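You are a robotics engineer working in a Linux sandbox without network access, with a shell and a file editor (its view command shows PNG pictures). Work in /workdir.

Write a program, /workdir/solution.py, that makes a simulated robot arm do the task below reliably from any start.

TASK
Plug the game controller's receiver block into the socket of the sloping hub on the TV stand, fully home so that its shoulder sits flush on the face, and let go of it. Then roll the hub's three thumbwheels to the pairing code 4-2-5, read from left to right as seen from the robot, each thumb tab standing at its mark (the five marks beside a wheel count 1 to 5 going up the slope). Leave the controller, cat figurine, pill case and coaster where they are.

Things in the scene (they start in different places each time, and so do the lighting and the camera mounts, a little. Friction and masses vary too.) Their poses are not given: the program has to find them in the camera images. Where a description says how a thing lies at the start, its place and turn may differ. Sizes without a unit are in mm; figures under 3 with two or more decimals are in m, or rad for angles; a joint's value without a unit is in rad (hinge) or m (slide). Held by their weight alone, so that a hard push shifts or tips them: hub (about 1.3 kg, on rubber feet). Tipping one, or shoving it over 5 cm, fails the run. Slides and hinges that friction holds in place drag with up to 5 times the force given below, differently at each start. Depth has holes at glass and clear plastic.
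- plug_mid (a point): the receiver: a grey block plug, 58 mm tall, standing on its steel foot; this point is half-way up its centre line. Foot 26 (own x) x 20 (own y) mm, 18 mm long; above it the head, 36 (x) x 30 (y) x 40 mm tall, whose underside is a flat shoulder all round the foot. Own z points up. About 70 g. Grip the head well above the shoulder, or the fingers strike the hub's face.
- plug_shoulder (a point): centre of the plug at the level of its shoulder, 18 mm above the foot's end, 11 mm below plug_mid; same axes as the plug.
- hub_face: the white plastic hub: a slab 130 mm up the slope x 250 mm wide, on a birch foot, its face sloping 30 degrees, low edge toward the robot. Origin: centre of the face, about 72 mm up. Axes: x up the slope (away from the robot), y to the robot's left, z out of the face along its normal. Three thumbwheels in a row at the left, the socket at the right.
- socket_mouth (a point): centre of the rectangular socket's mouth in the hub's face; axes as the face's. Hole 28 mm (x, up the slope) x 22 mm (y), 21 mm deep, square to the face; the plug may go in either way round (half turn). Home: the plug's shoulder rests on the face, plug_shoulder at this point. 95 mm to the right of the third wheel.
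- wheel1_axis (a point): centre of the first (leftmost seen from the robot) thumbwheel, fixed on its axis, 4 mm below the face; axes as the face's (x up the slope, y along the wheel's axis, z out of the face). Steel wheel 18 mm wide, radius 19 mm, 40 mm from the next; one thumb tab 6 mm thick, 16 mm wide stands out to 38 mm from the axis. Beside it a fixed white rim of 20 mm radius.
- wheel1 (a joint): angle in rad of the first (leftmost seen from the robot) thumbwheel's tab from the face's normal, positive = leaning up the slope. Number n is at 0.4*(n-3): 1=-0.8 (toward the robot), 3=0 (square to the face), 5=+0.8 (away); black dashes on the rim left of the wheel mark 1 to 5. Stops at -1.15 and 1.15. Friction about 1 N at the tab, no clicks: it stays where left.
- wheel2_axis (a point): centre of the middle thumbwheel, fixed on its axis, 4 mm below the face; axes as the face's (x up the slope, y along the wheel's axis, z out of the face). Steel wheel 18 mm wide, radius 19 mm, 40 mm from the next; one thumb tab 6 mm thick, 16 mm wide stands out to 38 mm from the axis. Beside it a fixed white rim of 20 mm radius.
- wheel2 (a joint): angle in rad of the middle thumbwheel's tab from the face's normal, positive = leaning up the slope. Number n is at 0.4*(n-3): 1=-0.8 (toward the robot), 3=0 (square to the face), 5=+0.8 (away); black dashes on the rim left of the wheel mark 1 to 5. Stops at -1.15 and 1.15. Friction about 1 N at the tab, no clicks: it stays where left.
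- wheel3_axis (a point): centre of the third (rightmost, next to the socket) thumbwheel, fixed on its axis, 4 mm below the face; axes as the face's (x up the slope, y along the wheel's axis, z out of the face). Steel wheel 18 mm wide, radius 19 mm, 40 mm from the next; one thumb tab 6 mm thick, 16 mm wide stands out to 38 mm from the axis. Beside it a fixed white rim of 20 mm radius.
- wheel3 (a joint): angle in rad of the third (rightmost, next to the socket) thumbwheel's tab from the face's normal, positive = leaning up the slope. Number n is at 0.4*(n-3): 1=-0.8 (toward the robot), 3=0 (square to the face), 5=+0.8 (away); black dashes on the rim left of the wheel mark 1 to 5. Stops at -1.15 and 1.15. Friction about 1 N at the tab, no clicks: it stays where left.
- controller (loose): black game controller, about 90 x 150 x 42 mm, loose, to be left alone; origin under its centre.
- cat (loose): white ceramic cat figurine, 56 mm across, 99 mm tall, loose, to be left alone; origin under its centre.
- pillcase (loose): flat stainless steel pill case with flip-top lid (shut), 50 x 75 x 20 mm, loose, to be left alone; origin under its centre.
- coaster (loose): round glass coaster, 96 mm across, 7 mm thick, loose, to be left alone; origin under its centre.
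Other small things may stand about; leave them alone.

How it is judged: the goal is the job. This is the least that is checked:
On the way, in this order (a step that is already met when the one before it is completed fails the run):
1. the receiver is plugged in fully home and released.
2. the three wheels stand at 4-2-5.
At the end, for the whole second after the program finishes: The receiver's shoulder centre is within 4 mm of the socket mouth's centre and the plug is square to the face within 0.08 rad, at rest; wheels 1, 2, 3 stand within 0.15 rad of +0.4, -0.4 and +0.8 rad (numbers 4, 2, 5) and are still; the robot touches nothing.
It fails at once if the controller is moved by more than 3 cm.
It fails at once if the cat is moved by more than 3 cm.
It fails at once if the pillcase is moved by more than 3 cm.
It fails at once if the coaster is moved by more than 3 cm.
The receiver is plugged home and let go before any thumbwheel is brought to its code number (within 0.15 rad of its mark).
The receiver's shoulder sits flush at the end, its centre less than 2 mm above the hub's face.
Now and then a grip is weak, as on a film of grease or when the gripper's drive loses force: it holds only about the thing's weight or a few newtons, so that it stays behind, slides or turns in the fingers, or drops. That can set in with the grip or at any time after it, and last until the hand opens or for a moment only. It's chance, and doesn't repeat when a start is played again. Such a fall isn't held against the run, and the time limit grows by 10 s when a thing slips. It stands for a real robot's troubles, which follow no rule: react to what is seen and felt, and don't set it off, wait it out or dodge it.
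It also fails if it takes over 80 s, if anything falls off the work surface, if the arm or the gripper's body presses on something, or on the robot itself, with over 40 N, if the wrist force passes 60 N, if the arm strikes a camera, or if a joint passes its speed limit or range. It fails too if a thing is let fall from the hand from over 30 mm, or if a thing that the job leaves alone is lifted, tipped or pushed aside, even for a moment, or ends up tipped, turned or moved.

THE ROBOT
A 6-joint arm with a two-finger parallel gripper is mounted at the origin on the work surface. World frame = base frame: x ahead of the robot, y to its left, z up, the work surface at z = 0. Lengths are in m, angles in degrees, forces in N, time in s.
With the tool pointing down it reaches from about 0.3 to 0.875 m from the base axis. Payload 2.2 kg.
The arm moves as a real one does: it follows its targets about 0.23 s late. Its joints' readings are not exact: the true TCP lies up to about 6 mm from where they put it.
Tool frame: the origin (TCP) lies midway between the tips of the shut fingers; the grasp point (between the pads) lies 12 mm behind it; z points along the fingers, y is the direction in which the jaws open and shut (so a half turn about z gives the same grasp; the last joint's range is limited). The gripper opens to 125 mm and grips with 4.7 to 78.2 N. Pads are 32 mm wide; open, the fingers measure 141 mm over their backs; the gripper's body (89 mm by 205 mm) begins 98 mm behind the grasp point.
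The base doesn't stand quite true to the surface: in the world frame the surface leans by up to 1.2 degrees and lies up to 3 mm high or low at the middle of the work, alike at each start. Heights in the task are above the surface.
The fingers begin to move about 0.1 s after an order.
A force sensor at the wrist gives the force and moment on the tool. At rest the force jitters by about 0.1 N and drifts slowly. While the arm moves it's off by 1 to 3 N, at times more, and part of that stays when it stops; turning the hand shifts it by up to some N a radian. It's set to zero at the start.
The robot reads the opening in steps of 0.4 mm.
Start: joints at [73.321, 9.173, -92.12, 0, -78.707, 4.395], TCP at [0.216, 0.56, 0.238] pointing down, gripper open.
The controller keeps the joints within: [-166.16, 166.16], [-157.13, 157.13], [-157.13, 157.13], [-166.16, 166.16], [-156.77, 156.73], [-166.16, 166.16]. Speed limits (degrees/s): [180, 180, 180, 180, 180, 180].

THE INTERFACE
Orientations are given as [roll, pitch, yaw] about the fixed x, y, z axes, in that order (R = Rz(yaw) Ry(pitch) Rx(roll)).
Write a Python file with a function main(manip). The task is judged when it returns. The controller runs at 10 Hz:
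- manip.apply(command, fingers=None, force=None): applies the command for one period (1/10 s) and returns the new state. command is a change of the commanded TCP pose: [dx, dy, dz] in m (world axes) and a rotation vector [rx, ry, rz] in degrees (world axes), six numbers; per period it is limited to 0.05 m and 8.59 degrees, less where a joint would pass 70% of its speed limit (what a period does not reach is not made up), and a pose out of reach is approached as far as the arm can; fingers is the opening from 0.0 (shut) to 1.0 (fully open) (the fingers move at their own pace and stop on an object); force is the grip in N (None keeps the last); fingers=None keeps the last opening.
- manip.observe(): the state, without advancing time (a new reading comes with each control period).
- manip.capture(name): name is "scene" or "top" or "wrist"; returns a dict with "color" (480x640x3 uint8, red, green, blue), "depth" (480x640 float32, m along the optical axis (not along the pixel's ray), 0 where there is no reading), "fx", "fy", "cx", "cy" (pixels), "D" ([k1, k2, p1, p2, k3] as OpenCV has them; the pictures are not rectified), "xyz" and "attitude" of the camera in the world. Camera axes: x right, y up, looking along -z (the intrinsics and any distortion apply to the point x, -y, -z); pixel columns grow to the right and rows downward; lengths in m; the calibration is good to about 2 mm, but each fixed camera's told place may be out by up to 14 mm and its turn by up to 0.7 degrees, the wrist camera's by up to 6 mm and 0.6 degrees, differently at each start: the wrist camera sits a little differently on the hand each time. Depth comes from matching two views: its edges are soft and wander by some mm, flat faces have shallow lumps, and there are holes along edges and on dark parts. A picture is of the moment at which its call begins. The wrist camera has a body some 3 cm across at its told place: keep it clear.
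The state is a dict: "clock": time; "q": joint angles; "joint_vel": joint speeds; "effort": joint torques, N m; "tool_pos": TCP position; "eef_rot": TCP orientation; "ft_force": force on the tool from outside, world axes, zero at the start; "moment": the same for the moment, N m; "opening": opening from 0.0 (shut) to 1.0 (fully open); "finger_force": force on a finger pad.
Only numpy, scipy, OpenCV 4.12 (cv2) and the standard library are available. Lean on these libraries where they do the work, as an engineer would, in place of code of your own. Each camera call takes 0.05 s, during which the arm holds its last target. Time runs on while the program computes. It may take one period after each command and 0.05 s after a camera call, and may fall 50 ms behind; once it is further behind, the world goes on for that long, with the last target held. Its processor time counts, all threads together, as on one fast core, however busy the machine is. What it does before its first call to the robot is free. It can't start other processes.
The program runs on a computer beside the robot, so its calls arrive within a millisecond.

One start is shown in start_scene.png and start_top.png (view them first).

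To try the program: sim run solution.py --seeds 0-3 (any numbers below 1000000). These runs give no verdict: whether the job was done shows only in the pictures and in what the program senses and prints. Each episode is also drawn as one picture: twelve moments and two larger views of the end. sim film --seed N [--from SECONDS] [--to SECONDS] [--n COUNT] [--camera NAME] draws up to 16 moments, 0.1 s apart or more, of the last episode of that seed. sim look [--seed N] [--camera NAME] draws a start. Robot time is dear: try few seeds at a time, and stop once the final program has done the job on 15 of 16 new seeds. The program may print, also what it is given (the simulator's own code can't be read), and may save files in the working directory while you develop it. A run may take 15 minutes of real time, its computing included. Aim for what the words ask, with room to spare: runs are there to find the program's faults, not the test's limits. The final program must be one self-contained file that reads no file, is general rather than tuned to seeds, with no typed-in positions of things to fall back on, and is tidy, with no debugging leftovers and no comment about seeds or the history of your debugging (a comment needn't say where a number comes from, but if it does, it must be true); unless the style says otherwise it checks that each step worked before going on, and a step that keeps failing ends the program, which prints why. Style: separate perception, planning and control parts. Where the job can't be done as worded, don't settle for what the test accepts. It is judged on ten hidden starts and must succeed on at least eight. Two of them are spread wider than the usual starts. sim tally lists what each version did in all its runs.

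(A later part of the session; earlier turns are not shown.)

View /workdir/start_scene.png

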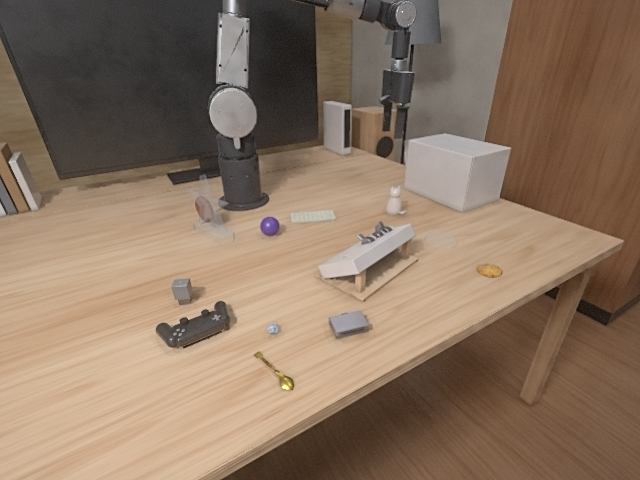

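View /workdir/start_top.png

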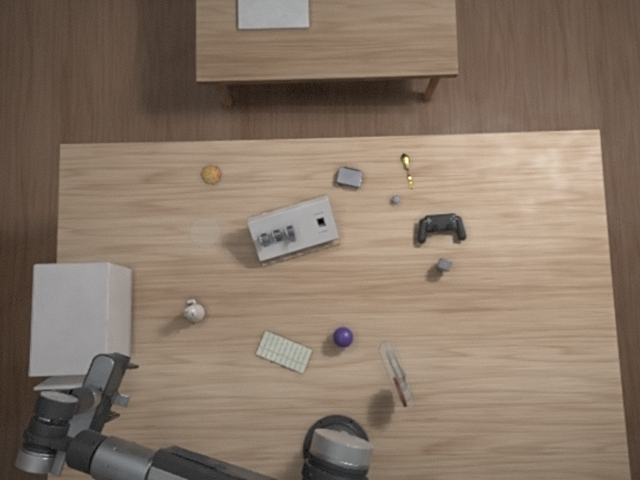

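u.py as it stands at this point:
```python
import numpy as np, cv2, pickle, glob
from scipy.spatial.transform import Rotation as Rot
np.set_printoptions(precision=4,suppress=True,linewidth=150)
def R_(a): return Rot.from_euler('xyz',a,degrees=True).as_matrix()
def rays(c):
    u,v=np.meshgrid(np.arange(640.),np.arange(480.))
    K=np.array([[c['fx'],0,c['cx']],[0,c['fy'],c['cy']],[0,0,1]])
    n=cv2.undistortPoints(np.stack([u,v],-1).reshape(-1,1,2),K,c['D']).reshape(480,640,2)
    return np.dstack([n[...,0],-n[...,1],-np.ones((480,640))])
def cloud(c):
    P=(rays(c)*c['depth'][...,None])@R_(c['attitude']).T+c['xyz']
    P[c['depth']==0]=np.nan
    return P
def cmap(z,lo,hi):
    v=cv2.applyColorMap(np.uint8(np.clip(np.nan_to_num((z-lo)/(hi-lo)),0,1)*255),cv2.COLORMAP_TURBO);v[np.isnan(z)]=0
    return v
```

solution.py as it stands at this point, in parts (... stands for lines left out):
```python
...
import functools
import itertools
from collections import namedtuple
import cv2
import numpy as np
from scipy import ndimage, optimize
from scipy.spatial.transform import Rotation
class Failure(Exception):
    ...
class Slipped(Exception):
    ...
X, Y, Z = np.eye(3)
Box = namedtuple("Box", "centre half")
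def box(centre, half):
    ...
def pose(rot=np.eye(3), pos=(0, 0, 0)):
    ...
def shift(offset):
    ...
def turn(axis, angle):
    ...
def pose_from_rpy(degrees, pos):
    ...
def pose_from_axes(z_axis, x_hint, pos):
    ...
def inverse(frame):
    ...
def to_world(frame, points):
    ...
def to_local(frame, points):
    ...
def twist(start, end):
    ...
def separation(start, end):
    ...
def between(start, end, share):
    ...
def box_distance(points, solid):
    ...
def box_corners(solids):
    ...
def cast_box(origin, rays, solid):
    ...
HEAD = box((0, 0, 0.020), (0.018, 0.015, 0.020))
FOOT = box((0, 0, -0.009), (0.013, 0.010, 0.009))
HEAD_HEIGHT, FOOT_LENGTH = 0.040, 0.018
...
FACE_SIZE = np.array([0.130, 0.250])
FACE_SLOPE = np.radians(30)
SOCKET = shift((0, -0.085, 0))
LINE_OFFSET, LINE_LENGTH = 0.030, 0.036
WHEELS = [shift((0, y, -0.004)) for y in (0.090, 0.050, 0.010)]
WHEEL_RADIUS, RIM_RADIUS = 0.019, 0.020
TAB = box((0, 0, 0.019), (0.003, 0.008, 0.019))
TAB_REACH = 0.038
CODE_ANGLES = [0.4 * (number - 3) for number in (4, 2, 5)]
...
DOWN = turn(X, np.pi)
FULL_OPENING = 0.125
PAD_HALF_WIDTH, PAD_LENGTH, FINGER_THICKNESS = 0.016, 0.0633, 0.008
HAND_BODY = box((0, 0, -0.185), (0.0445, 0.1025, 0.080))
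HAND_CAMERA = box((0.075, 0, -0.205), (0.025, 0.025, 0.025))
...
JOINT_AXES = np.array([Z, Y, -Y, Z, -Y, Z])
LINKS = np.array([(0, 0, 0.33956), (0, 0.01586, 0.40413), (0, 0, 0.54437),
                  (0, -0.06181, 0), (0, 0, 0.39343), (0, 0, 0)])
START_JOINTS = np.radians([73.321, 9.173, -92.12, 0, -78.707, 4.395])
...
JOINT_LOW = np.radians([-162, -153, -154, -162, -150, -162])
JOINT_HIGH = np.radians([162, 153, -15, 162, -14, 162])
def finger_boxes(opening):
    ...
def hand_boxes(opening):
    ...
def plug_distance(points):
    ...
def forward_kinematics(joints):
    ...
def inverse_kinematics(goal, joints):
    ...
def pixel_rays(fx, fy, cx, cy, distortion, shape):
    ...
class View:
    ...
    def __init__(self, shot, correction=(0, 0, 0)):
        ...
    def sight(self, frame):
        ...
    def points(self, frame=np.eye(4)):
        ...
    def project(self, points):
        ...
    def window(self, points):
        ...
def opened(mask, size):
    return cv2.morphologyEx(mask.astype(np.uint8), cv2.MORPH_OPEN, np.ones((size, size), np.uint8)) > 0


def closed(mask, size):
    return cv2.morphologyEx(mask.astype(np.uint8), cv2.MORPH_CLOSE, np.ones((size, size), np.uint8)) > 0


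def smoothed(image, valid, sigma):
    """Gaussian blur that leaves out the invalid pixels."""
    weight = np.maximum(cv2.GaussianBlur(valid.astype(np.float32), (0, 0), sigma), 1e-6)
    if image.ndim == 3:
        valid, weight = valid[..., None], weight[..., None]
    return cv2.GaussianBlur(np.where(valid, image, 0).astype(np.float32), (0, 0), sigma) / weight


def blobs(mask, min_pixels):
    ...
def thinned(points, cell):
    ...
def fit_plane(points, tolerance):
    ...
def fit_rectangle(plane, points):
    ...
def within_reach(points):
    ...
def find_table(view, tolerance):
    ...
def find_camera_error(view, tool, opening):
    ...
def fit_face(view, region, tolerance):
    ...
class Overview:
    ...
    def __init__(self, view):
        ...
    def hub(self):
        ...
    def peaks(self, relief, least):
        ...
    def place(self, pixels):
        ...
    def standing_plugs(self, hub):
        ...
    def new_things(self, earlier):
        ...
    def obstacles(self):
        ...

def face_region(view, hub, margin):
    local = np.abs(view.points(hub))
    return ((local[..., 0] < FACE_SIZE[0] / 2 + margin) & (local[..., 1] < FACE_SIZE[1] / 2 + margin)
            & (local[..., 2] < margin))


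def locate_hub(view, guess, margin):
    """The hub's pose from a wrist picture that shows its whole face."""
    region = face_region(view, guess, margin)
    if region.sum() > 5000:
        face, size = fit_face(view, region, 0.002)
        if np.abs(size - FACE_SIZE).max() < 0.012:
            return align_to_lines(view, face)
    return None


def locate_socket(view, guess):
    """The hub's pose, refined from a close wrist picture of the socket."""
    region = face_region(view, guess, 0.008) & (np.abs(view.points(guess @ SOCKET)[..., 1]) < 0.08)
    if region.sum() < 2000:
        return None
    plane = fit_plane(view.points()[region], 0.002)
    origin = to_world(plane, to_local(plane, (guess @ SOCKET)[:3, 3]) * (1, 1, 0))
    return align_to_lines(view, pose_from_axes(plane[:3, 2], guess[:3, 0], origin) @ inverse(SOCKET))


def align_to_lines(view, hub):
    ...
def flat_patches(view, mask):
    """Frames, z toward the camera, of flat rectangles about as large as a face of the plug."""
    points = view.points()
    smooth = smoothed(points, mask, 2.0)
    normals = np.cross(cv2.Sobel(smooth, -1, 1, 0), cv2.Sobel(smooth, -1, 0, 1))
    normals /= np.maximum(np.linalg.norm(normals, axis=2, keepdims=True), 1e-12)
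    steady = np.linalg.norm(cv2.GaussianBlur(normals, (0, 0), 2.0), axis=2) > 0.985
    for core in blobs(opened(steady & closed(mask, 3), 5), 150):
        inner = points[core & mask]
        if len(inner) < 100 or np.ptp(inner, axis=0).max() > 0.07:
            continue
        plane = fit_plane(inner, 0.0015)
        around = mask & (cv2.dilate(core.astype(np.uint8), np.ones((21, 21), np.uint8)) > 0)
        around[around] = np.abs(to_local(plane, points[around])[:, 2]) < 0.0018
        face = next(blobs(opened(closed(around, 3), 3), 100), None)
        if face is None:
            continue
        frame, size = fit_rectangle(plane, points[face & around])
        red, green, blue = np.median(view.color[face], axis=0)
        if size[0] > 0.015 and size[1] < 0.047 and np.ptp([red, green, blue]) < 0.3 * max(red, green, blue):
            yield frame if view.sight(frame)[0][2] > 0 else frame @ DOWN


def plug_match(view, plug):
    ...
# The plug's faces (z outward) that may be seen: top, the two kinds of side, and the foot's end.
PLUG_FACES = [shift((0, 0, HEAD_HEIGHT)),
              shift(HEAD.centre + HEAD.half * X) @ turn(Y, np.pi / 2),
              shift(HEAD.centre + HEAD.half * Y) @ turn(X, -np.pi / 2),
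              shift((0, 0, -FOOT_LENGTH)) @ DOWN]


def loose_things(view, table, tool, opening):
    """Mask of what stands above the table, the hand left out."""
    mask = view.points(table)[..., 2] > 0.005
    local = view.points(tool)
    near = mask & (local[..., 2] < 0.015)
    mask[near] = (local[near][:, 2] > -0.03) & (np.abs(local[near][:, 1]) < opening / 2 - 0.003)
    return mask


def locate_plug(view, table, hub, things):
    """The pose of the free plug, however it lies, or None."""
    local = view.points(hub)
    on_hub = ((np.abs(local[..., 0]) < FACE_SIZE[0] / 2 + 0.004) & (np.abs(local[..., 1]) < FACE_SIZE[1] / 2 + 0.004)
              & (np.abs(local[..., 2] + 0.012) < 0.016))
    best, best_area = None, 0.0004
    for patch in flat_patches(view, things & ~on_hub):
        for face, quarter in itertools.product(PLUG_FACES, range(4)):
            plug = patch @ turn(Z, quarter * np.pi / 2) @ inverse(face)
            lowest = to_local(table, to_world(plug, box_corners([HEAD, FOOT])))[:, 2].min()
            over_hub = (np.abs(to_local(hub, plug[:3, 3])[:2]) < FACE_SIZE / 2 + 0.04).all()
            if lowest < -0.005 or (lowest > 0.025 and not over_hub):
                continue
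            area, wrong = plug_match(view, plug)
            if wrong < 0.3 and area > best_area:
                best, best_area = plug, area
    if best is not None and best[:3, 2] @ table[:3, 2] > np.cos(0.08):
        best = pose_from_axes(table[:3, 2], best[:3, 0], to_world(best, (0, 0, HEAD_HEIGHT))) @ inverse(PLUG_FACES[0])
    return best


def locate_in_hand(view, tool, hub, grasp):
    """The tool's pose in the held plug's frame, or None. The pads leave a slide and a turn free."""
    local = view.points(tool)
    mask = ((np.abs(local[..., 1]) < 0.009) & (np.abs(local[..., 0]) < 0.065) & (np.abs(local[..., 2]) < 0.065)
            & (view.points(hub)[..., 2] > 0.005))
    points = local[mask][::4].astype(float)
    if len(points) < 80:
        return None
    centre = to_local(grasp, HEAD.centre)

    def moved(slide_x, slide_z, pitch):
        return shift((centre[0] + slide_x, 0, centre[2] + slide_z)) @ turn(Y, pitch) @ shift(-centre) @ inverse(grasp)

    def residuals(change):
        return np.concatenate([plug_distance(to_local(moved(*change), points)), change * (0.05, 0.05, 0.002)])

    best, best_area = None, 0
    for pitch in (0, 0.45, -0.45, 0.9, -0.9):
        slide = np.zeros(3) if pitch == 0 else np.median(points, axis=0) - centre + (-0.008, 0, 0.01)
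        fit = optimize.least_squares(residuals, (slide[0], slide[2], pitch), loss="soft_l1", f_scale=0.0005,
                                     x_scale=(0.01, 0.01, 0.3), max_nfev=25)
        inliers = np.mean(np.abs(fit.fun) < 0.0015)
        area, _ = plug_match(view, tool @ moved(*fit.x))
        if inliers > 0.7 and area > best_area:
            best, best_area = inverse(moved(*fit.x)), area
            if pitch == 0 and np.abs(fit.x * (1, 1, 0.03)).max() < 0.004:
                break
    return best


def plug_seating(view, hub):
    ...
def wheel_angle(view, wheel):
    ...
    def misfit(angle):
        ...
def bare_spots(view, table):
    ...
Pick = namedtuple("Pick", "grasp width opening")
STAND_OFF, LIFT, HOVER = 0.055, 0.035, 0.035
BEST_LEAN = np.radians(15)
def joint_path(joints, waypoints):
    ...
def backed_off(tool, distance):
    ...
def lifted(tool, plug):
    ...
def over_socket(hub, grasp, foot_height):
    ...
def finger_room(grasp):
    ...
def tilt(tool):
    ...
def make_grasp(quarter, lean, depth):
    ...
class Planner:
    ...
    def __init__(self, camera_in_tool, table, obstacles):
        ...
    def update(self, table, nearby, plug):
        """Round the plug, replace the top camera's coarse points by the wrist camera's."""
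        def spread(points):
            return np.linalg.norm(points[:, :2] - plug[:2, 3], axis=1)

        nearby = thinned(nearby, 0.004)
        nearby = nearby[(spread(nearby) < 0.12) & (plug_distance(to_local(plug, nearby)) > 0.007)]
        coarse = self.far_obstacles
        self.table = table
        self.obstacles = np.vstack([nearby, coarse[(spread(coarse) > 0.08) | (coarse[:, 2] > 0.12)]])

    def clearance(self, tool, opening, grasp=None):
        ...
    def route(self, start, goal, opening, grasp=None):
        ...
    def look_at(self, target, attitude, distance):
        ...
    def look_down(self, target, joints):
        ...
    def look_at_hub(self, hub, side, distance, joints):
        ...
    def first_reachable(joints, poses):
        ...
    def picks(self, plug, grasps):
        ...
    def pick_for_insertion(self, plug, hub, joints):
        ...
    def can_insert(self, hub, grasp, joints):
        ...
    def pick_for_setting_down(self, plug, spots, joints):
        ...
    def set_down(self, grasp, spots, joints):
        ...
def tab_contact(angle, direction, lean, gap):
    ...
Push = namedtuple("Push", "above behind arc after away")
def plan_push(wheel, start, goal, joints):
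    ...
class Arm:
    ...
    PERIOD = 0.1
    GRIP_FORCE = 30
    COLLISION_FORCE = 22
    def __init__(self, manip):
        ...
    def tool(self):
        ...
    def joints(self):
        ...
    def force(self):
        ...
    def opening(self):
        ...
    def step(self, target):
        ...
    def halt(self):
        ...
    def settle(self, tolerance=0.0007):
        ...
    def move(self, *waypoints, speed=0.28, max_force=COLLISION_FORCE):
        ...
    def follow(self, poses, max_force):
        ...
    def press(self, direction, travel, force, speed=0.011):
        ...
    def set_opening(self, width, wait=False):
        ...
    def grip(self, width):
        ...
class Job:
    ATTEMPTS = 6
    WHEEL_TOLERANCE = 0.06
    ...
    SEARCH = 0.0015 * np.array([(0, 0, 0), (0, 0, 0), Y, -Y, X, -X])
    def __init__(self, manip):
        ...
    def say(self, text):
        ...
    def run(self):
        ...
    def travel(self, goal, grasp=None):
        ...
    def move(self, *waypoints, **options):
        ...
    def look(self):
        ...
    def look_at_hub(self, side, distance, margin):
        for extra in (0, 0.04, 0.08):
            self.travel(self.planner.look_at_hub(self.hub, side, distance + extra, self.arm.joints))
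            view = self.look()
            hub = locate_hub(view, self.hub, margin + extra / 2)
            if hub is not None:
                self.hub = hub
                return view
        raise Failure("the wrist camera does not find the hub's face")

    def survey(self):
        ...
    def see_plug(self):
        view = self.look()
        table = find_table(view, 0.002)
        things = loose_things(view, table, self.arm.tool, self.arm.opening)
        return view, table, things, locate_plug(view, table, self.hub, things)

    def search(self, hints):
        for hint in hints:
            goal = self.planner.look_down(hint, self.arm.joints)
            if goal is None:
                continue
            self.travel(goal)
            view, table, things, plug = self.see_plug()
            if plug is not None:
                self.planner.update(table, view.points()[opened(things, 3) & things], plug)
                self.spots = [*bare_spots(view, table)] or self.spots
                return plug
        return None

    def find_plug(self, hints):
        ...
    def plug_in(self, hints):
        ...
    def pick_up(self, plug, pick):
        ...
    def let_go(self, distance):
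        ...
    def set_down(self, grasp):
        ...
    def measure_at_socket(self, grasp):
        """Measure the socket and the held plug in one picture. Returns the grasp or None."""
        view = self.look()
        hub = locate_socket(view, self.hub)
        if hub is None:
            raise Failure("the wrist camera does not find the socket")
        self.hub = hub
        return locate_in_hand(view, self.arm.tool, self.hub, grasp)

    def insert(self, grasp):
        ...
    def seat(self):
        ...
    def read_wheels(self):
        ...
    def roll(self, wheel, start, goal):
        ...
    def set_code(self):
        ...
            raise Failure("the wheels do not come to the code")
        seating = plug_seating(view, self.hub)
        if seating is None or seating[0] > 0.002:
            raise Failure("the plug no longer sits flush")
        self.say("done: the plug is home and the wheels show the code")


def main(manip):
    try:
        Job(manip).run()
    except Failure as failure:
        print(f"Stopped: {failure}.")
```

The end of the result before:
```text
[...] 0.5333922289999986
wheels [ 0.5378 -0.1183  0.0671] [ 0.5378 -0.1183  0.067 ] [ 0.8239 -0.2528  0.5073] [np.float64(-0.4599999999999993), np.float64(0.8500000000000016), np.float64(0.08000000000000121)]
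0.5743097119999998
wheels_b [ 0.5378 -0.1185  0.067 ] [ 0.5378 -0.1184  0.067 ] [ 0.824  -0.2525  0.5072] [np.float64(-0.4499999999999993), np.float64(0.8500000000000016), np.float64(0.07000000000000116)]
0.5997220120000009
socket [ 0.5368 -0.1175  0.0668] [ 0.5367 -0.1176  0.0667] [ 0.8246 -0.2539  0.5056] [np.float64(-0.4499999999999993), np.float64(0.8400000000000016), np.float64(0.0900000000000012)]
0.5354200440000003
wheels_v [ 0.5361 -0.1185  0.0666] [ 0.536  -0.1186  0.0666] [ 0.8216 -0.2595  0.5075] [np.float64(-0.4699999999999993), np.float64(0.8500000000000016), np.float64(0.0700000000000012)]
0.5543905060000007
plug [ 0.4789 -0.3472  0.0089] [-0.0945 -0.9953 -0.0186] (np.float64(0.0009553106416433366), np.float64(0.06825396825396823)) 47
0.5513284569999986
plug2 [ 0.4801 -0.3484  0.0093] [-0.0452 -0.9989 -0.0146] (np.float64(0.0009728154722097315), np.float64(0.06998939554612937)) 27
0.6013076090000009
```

```bash
cd /workdir; OPENBLAS_NUM_THREADS=1 python3 -c "
import cv2;cv2.setNumThreads(1)
import cProfile,pstats
cProfile.run(open('t1.py').read(),'/tmp/p');pstats.Stats('/tmp/p').sort_stats('tottime').print_stats(14)" | cut -c1-150 | grep -v '^\[' ; cat > t2.py <<'E'
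from u import *
import solution as S, time
P=S.Planner(np.array([.079,-.0036,-.2045]),np.eye(4),np.zeros((0,3)))
for x in (.40,.43,.46,.5,.66):
  for y in (-.08,.08,.28):
    out=[]
    for yaw in (-30,0,30):
        hub=S.pose_from_rpy([0,-30,yaw],[x,y,.072]);t=''
        a=P.look_at_hub(hub,0,.38,S.START_JOINTS)
        if a is None: out.append('nolook');continue
        q=S.joint_path(S.START_JOINTS,[a])[-1]
        t+=str(next((l for l in (15,25,33) if P.can_insert(hub,S.make_grasp(0,np.radians(l),.004),q)),None))
        t+=' L' if P.look_at_hub(hub,.035,.3,q) is not None else ' -'
        for w,g in zip(S.WHEELS,S.CODE_ANGLES):
            t+=' '
            for s in (-1.1,-.85,-.5,0,.6,.95,1.1):
                p=S.plan_push(hub@w,s,g,q)
                t+='x' if p is None else str(int(round(10*np.arcsin(-(S.inverse(hub)@p.arc[0])[0,2]))))
        out.append(t)
    print(x,y,' | '.join(out))
E
OPENBLAS_NUM_THREADS=1 python3 t2.py
```

```text
hubfar [ 0.5377 -0.1184  0.0667] [ 0.5377 -0.1184  0.0667] [ 0.8236 -0.2547  0.5067] [np.float64(-0.4599999999999993), np.float64(0.8500000000000016),
0.2110965600000001
wheels [ 0.5378 -0.1183  0.0671] [ 0.5378 -0.1183  0.067 ] [ 0.8239 -0.2528  0.5073] [np.float64(-0.4599999999999993), np.float64(0.8500000000000016),
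0.267352979
wheels_b [ 0.5378 -0.1185  0.067 ] [ 0.5378 -0.1184  0.067 ] [ 0.824  -0.2525  0.5072] [np.float64(-0.4499999999999993), np.float64(0.8500000000000016
0.2825207810000001
socket [ 0.5368 -0.1175  0.0668] [ 0.5367 -0.1176  0.0667] [ 0.8246 -0.2539  0.5056] [np.float64(-0.4499999999999993), np.float64(0.8400000000000016),
0.27354568000000024
wheels_v [ 0.5361 -0.1185  0.0666] [ 0.536  -0.1186  0.0666] [ 0.8216 -0.2595  0.5075] [np.float64(-0.4699999999999993), np.float64(0.8500000000000016
0.2658054590000001
plug [ 0.4789 -0.3472  0.0089] [-0.0945 -0.9953 -0.0186] (np.float64(0.0009553106416433366), np.float64(0.06825396825396823)) 47
0.37449371999999936
plug2 [ 0.4801 -0.3484  0.0093] [-0.0452 -0.9989 -0.0146] (np.float64(0.0009728154722097315), np.float64(0.06998939554612937)) 27
0.34142664800000055
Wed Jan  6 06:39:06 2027    /tmp/p

         569283 function calls (554163 primitive calls) in 4.903 seconds

   Ordered by: internal time
   List reduced from 2185 to 14 due to restriction <14>

   ncalls  tottime  percall  cumtime  percall filename:lineno(function)
     5139    0.525    0.000    0.525    0.000 {method 'reduce' of 'numpy.ufunc' objects}
      128    0.430    0.003    0.791    0.006 /workdir/solution.py:207(points)
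      128    0.341    0.003    0.341    0.003 {transform}
       64    0.338    0.005    0.338    0.005 {built-in method scipy.ndimage._nd_image.min_or_max_filter1d}
       34    0.163    0.005    0.336    0.010 /workdir/solution.py:234(smoothed)
     1038    0.161    0.000    0.530    0.001 /workdir/solution.py:99(cast_box)
       50    0.159    0.003    0.304    0.006 /workdir/solution.py:255(fit_plane)
      106    0.158    0.001    0.158    0.001 {GaussianBlur}
       57    0.106    0.002    0.106    0.002 {connectedComponentsWithStats}
     1032    0.097    0.000    0.097    0.000 {method 'astype' of 'numpy.ndarray' objects}
        2    0.083    0.041    0.083    0.041 {undistortPoints}
       34    0.082    0.002    0.082    0.002 /workdir/solution.py:278(within_reach)
      399    0.081    0.000    0.081    0.000 {built-in method marshal.loads}
        9    0.079    0.009    0.402    0.045 /workdir/solution.py:425(flat_patches)


0.4 -0.08 15 L 1112000 2221111 3322400 | 15 L 3332111 3331111 3322400 | 15 L 3332000 1000000 0002400
0.4 0.08 15 L 0002000 0000000 0002400 | 15 L 2222000 2221111 3332400 | 15 L 3333111 3331111 2222400
0.4 0.28 15 L 0002000 0000000 0002400 | 15 L 0002000 0000000 0002400 | 15 L 1102000 1110000 1112400
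0.43 -0.08 15 L 0002000 1110000 2222400 | 15 L 2222000 2221111 2222400 | 15 L 2212000 0000000 0002400
0.43 0.08 15 L 0002000 0000000 0002400 | 15 L 1112000 2220000 2222400 | 15 L 3222000 2220000 1112400
0.43 0.28 15 L 0002000 0000000 0002400 | 15 L 0002000 0000000 0002400 | 15 L 0002000 1100000 1102400
0.46 -0.08 15 L 0002000 0000000 1112400 | 15 L 2212000 2210000 1112400 | 15 L 0002000 0000000 0002400
0.46 0.08 15 L 0002000 0000000 0002400 | 15 L 1102000 1110000 2112400 | 15 L 2212000 1110000 0002400
0.46 0.28 15 L 0002000 0000000 0002400 | 15 L 0002000 0000000 0002400 | 15 L 0002000 0000000 0002400
0.5 -0.08 15 L 0002000 0000000 0002400 | 15 L 1112000 1100000 0002400 | 15 L 0002000 0000000 0002400
0.5 0.08 15 L 0002000 0000000 0002400 | 15 L 0002000 0000000 1102400 | 15 L 1102000 0000000 0002400
0.5 0.28 15 L 0002000 0000000 0002400 | 15 L 0002000 0000000 0002400 | 15 L 0002000 0000000 0002400
0.66 -0.08 15 L 0002000 0000000 0002400 | 15 L 0002000 0000000 0002400 | 15 L 0002000 0000000 0002400
0.66 0.08 15 L 0002000 0000000 0002400 | 15 L 0002000 0000000 0002400 | 15 L 0002000 0000000 0002400
0.66 0.28 15 L 0002000 0000000 0002400 | 15 L 0002000 0000000 0002400 | 15 L 0002000 0000000 0002400
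```

```bash
cd /workdir; python3 - <<'E'
s=open('solution.py').read()
s=s.replace('def main(manip):\n    try:','def main(manip):\n    cv2.setNumThreads(1)\n    try:')
open('solution.py','w').write(s)
E
cat > hooks.py <<'E'

import pickle, traceback, time as _t
_main = main
class Rec:
    def __init__(s, m): s.m=m; s.log=[]; s.caps=[]; s.notes=[]
    def observe(s): return s.m.observe()
    def apply(s,c,f=None,force=None):
        r=s.m.apply(c,f,force); s.log.append((np.array(c),f,r)); return r
    def capture(s,n):
        c=s.m.capture(n); s.caps.append((n,s.m.observe(),c)); return c
def _spy(name, show):
    f=globals()[name]
    def g(*a):
        r=f(*a); REC.notes.append((name,len(REC.caps)-1,[x for x in a if isinstance(x,np.ndarray) and x.size<50],r))
        if show: print('      ',name,show(a,r))
        return r
    globals()[name]=g
def _p(T): return None if T is None else ((T[:3,3]*1000).round(1).tolist(),Rotation.from_matrix(T[:3,:3]).as_euler('xyz',degrees=True).round(1).tolist())
_spy('locate_hub',lambda a,r:_p(r))
_spy('locate_plug',lambda a,r:_p(r))
_spy('locate_socket',None)
_spy('locate_in_hand',lambda a,r:None if r is None else ('t=%.1f'%REC.log[-1][2]['clock'],_p(inverse(r)),'in socket',_p(inverse(a[2]@SOCKET)@a[1]@inverse(r))))
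def main(manip):
    global REC
    REC=Rec(manip)
    try: _main(REC)
    except Exception: print(traceback.format_exc())
    f='data/run_%.4f.pkl'%[c for n,_,c in REC.caps if n=='top'][0]['xyz'][0]
    print(f)
    pickle.dump((REC.log,REC.caps,REC.notes),open(f,'wb'))
E
cat solution.py hooks.py > dev.py; sim run dev.py --seeds 0-0
```

```text
seed 0: ran (67.07 s, 1.52 s of it while the program computed)
  peaks (forces smoothed over 0.04 s; joint_speed as a share of its limit): {'wrist_N': 9.96, 'joint_speed': 0.51}
  printed:
           locate_hub ([560.4, -36.5, 67.6], [1.0, -30.5, -17.0])
           locate_plug ([479.0, -346.8, 9.0], [0.5, 1.0, -92.3])
           locate_plug ([477.8, -347.5, 11.6], [0.4, 0.9, -93.9])
     10.4 s  setting the plug down for a new grasp
           locate_plug ([486.8, -410.6, 8.2], [-0.6, -1.0, 92.5])
           locate_plug ([486.4, -411.9, 10.9], [0.4, 0.9, -90.1])
     20.5 s  setting the plug down for a new grasp
           locate_plug ([505.2, -340.8, 9.4], [-0.6, -1.0, 90.9])
           locate_plug ([504.5, -341.9, 12.0], [0.5, 0.9, -90.5])
     31.6 s  setting the plug down for a new grasp
           locate_plug ([519.7, -406.0, 8.9], [-0.6, -1.0, 90.7])
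           locate_plug ([519.3, -406.4, 11.2], [0.4, 0.9, -90.4])
     41.6 s  setting the plug down for a new grasp
           locate_plug ([518.0, -333.8, 9.7], [-0.6, -1.0, 91.6])
           locate_plug ([517.4, -335.3, 12.3], [0.5, 0.8, -89.9])
     52.4 s  setting the plug down for a new grasp
           locate_plug ([535.4, -395.0, 9.1], [-0.6, -1.0, 92.2])
           locate_plug ([534.3, -395.9, 11.6], [0.4, 0.9, -90.5])
     62.6 s  setting the plug down for a new grasp
    Stopped: the plug is not home after 6 attempts.
    data/run_0.3476.pkl
seed 0 drawn, picture: /workdir/pics/film_11_0.png
1 run
```

```bash
cd /workdir; cat > t3.py <<'E'
from u import *
import solution as S
log,caps,notes=pickle.load(open('data/run_0.3476.pkl','rb'))
hub=[n[3] for n in notes if n[0]=='locate_hub'][0];n=[n for n in notes if n[0]=='locate_plug'][0];plug=n[3];s=caps[n[1]][1];q=np.radians(s['q'])
tool=S.pose_from_rpy(s['eef_rot'],s['tool_pos']);e=np.array([-4.5,1.7,-2.8])/1e3
v=S.View(caps[n[1]][2],-tool[:3,:3]@e);tb=S.find_table(v,.002);th=S.loose_things(v,tb,tool,s['opening']*.125)
o=S.Overview(S.View(caps[1][2]));P=S.Planner(np.array([.079,0,-.2]),tb,o.obstacles()+hub[:3,3]-o.hub()[:3,3]);P.update(tb,v.points()[S.opened(th,3)&th],plug)
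for tw in (plug,plug@S.turn(S.Z,np.pi)):
    g=S.make_grasp(0,.26,.004);t=tw@g;L=S.to_local(t,P.obstacles)
    print(P.clearance(t,.05),[(S.box_distance(L,b).min(),S.to_local(tw,P.obstacles[S.box_distance(L,b).argmin()])) for b in S.hand_boxes(.05)])
    w=S.joint_path(q,[S.backed_off(t,.055),t,S.lifted(t,tw)]);print(w is not None and P.can_insert(hub,g,w[-1]))
E
python3 t3.py
```

```text
-0.051462574142598194 [(np.float64(0.03329817358269699), array([-0.0217,  0.0067, -0.0071])), (np.float64(0.0065873160736340955), array([ 0.0104, -0.022 ,  0.007 ])), (np.float64(-0.03946257414259819), array([ 0.0501, -0.0417,  0.1888])), (np.float64(0.046812472227014186), array([ 0.0524, -0.0473,  0.1772]))]
True
-0.053375931642086066 [(np.float64(0.006877402173345555), array([0.011 , 0.0223, 0.0064])), (np.float64(0.02748474910570599), array([ 0.0217, -0.0067, -0.0071])), (np.float64(-0.04137593164208607), array([0.0458, 0.0393, 0.18  ])), (np.float64(0.023738766131848766), array([0.0716, 0.0316, 0.1712]))]
True
```

```bash
cd /workdir; python3 -c "
from u import *
import solution as S
log,caps,notes=pickle.load(open('data/run_0.3476.pkl','rb'))
ims=[]
for c in [caps[1][2]]+[pickle.load(open(f,'rb'))['top'] for f in sorted(glob.glob('data/start*'))[:5]]:
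    im=c['color'][...,::-1].copy();im[c['depth']==0]=(0,0,255);im[S.opened(c['depth']==0,7)]=(255,0,0);ims.append(im)
cv2.imwrite('m.png',np.vstack([np.hstack(ims[:3]),np.hstack(ims[3:])]))"
```

View /workdir/m.png

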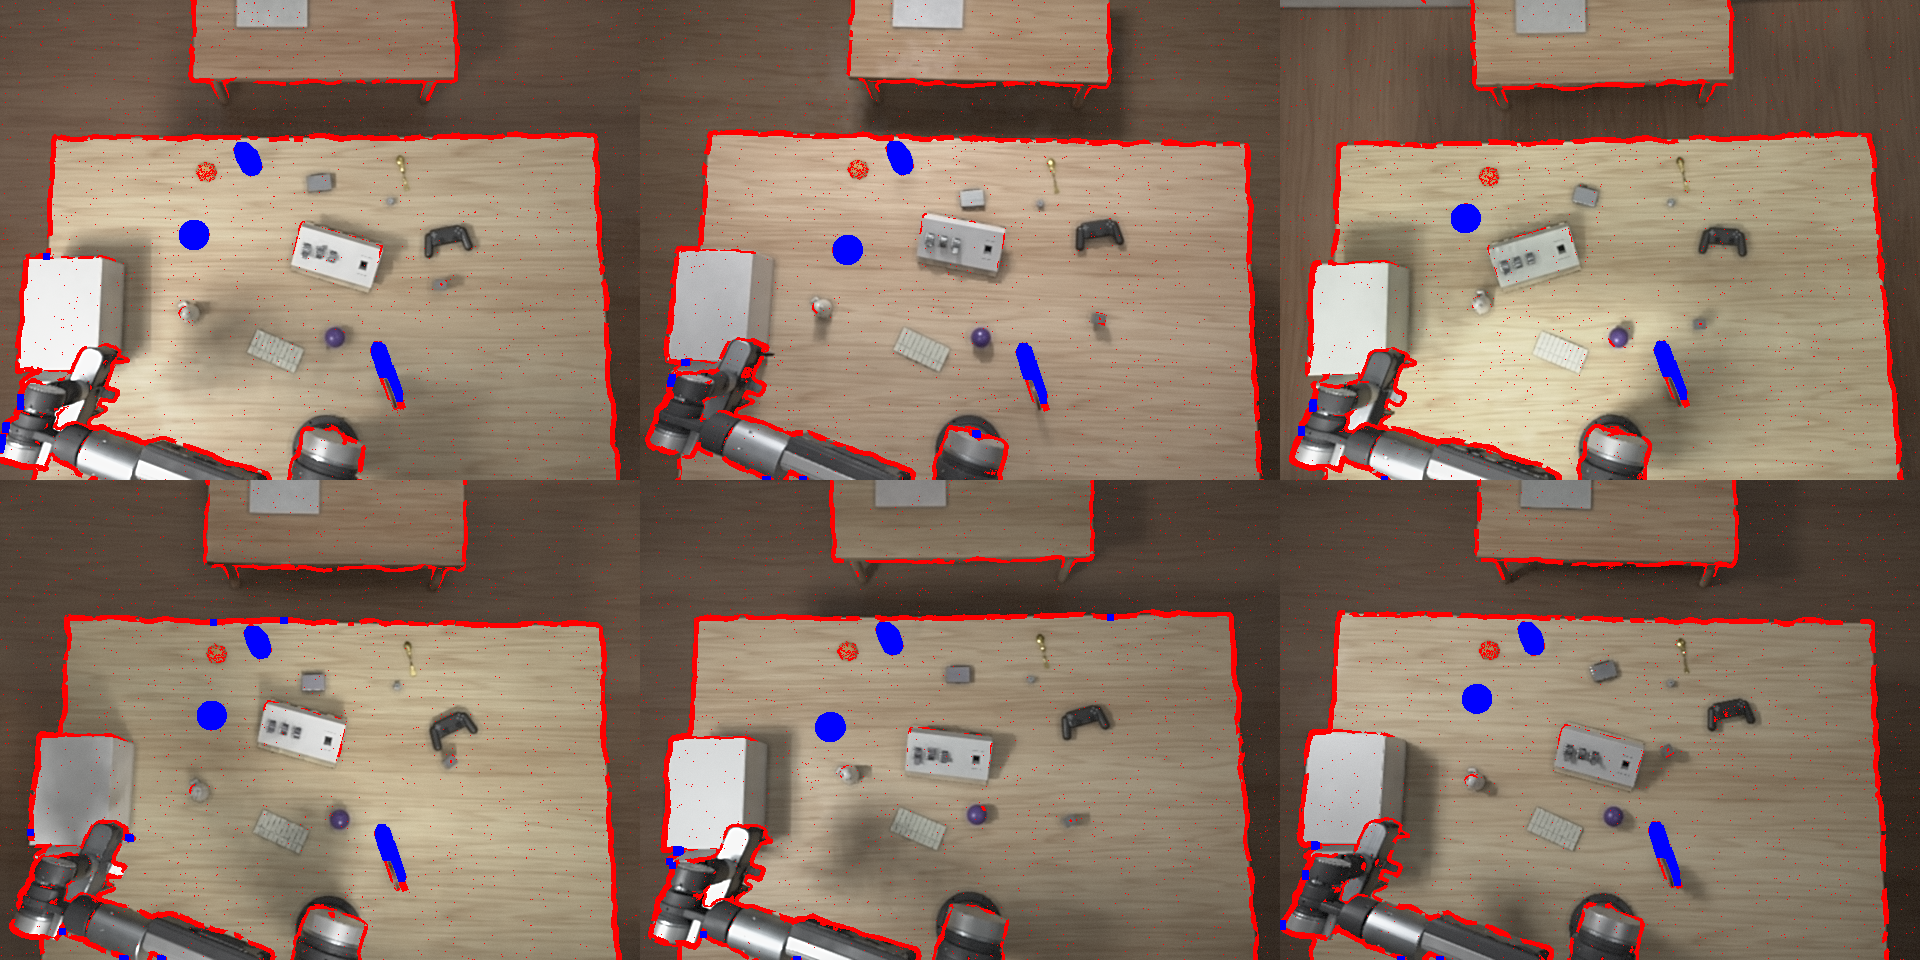

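```bash
cd /workdir; python3 - <<'E'
s=open('solution.py').read()
a=s.index('def loose_things');b=s.index('def locate_plug')
s=s[:a]+'''def loose_things(view, table, tool):
    """Mask of what stands above the table, without the hand and the soft depth along its edges."""
    local = view.points(tool)
    hand = (local[..., 2] < 0.008) & (np.abs(local[..., 0]) < 0.05) & (np.abs(local[..., 1]) < 0.11)
    return (view.points(table)[..., 2] > 0.005) & ~grown(hand, 15)


def things_round(view, things, plug):
    """Points on the things other than the plug."""
    outline = np.zeros(things.shape, np.uint8)
    for solid in (HEAD, FOOT):
        corners = view.project(to_world(plug, box_corners([solid])))
        cv2.fillConvexPoly(outline, cv2.convexHull(corners.astype(np.int32)), 1)
    return view.points()[opened(things, 3) & ~grown(outline, 13)]


'''+s[b:]
s=s.replace('''def smoothed(''','''def grown(mask, size):
    return cv2.dilate(mask.astype(np.uint8), np.ones((size, size), np.uint8)) > 0


def smoothed(''')
s=s.replace("mask & (cv2.dilate(core.astype(np.uint8), np.ones((21, 21), np.uint8)) > 0)","mask & grown(core, 21)")
s=s.replace("loose_things(view, table, self.arm.tool, self.arm.opening)","loose_things(view, table, self.arm.tool)")
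s=s.replace("view.points()[opened(things, 3) & things], plug)","things_round(view, things, plug), plug)")
s=s.replace("nearby = nearby[(spread(nearby) < 0.12) & (plug_distance(to_local(plug, nearby)) > 0.007)]","nearby = nearby[spread(nearby) < 0.12]")
open('solution.py','w').write(s)
E
sed -i "s/,tool,s\['opening'\]\*.125)/,tool)/; s/v.points()\[S.opened(th,3)&th\]/S.things_round(v,th,plug)/" t3.py t1.py; python3 t3.py
```

```text
0.030228197942191275 [(np.float64(0.053382414507033925), array([-0.0272,  0.0834,  0.0062])), (np.float64(0.10882991606307235), array([-0.0303,  0.0812,  0.0009])), (np.float64(0.0841680835175744), array([0.0431, 0.1361, 0.0332])), (np.float64(0.17736645758669453), array([0.0913, 0.1147, 0.0195]))]
True
0.030228197942387982 [(np.float64(0.10795260991464328), array([ 0.0303, -0.0812,  0.0009])), (np.float64(0.05169644583349887), array([ 0.0267, -0.0818,  0.0003])), (np.float64(0.09001419200429363), array([ 0.0363, -0.1016,  0.0217])), (np.float64(0.1129714358118789), array([ 0.2015, -0.0721,  0.0808]))]
True
```

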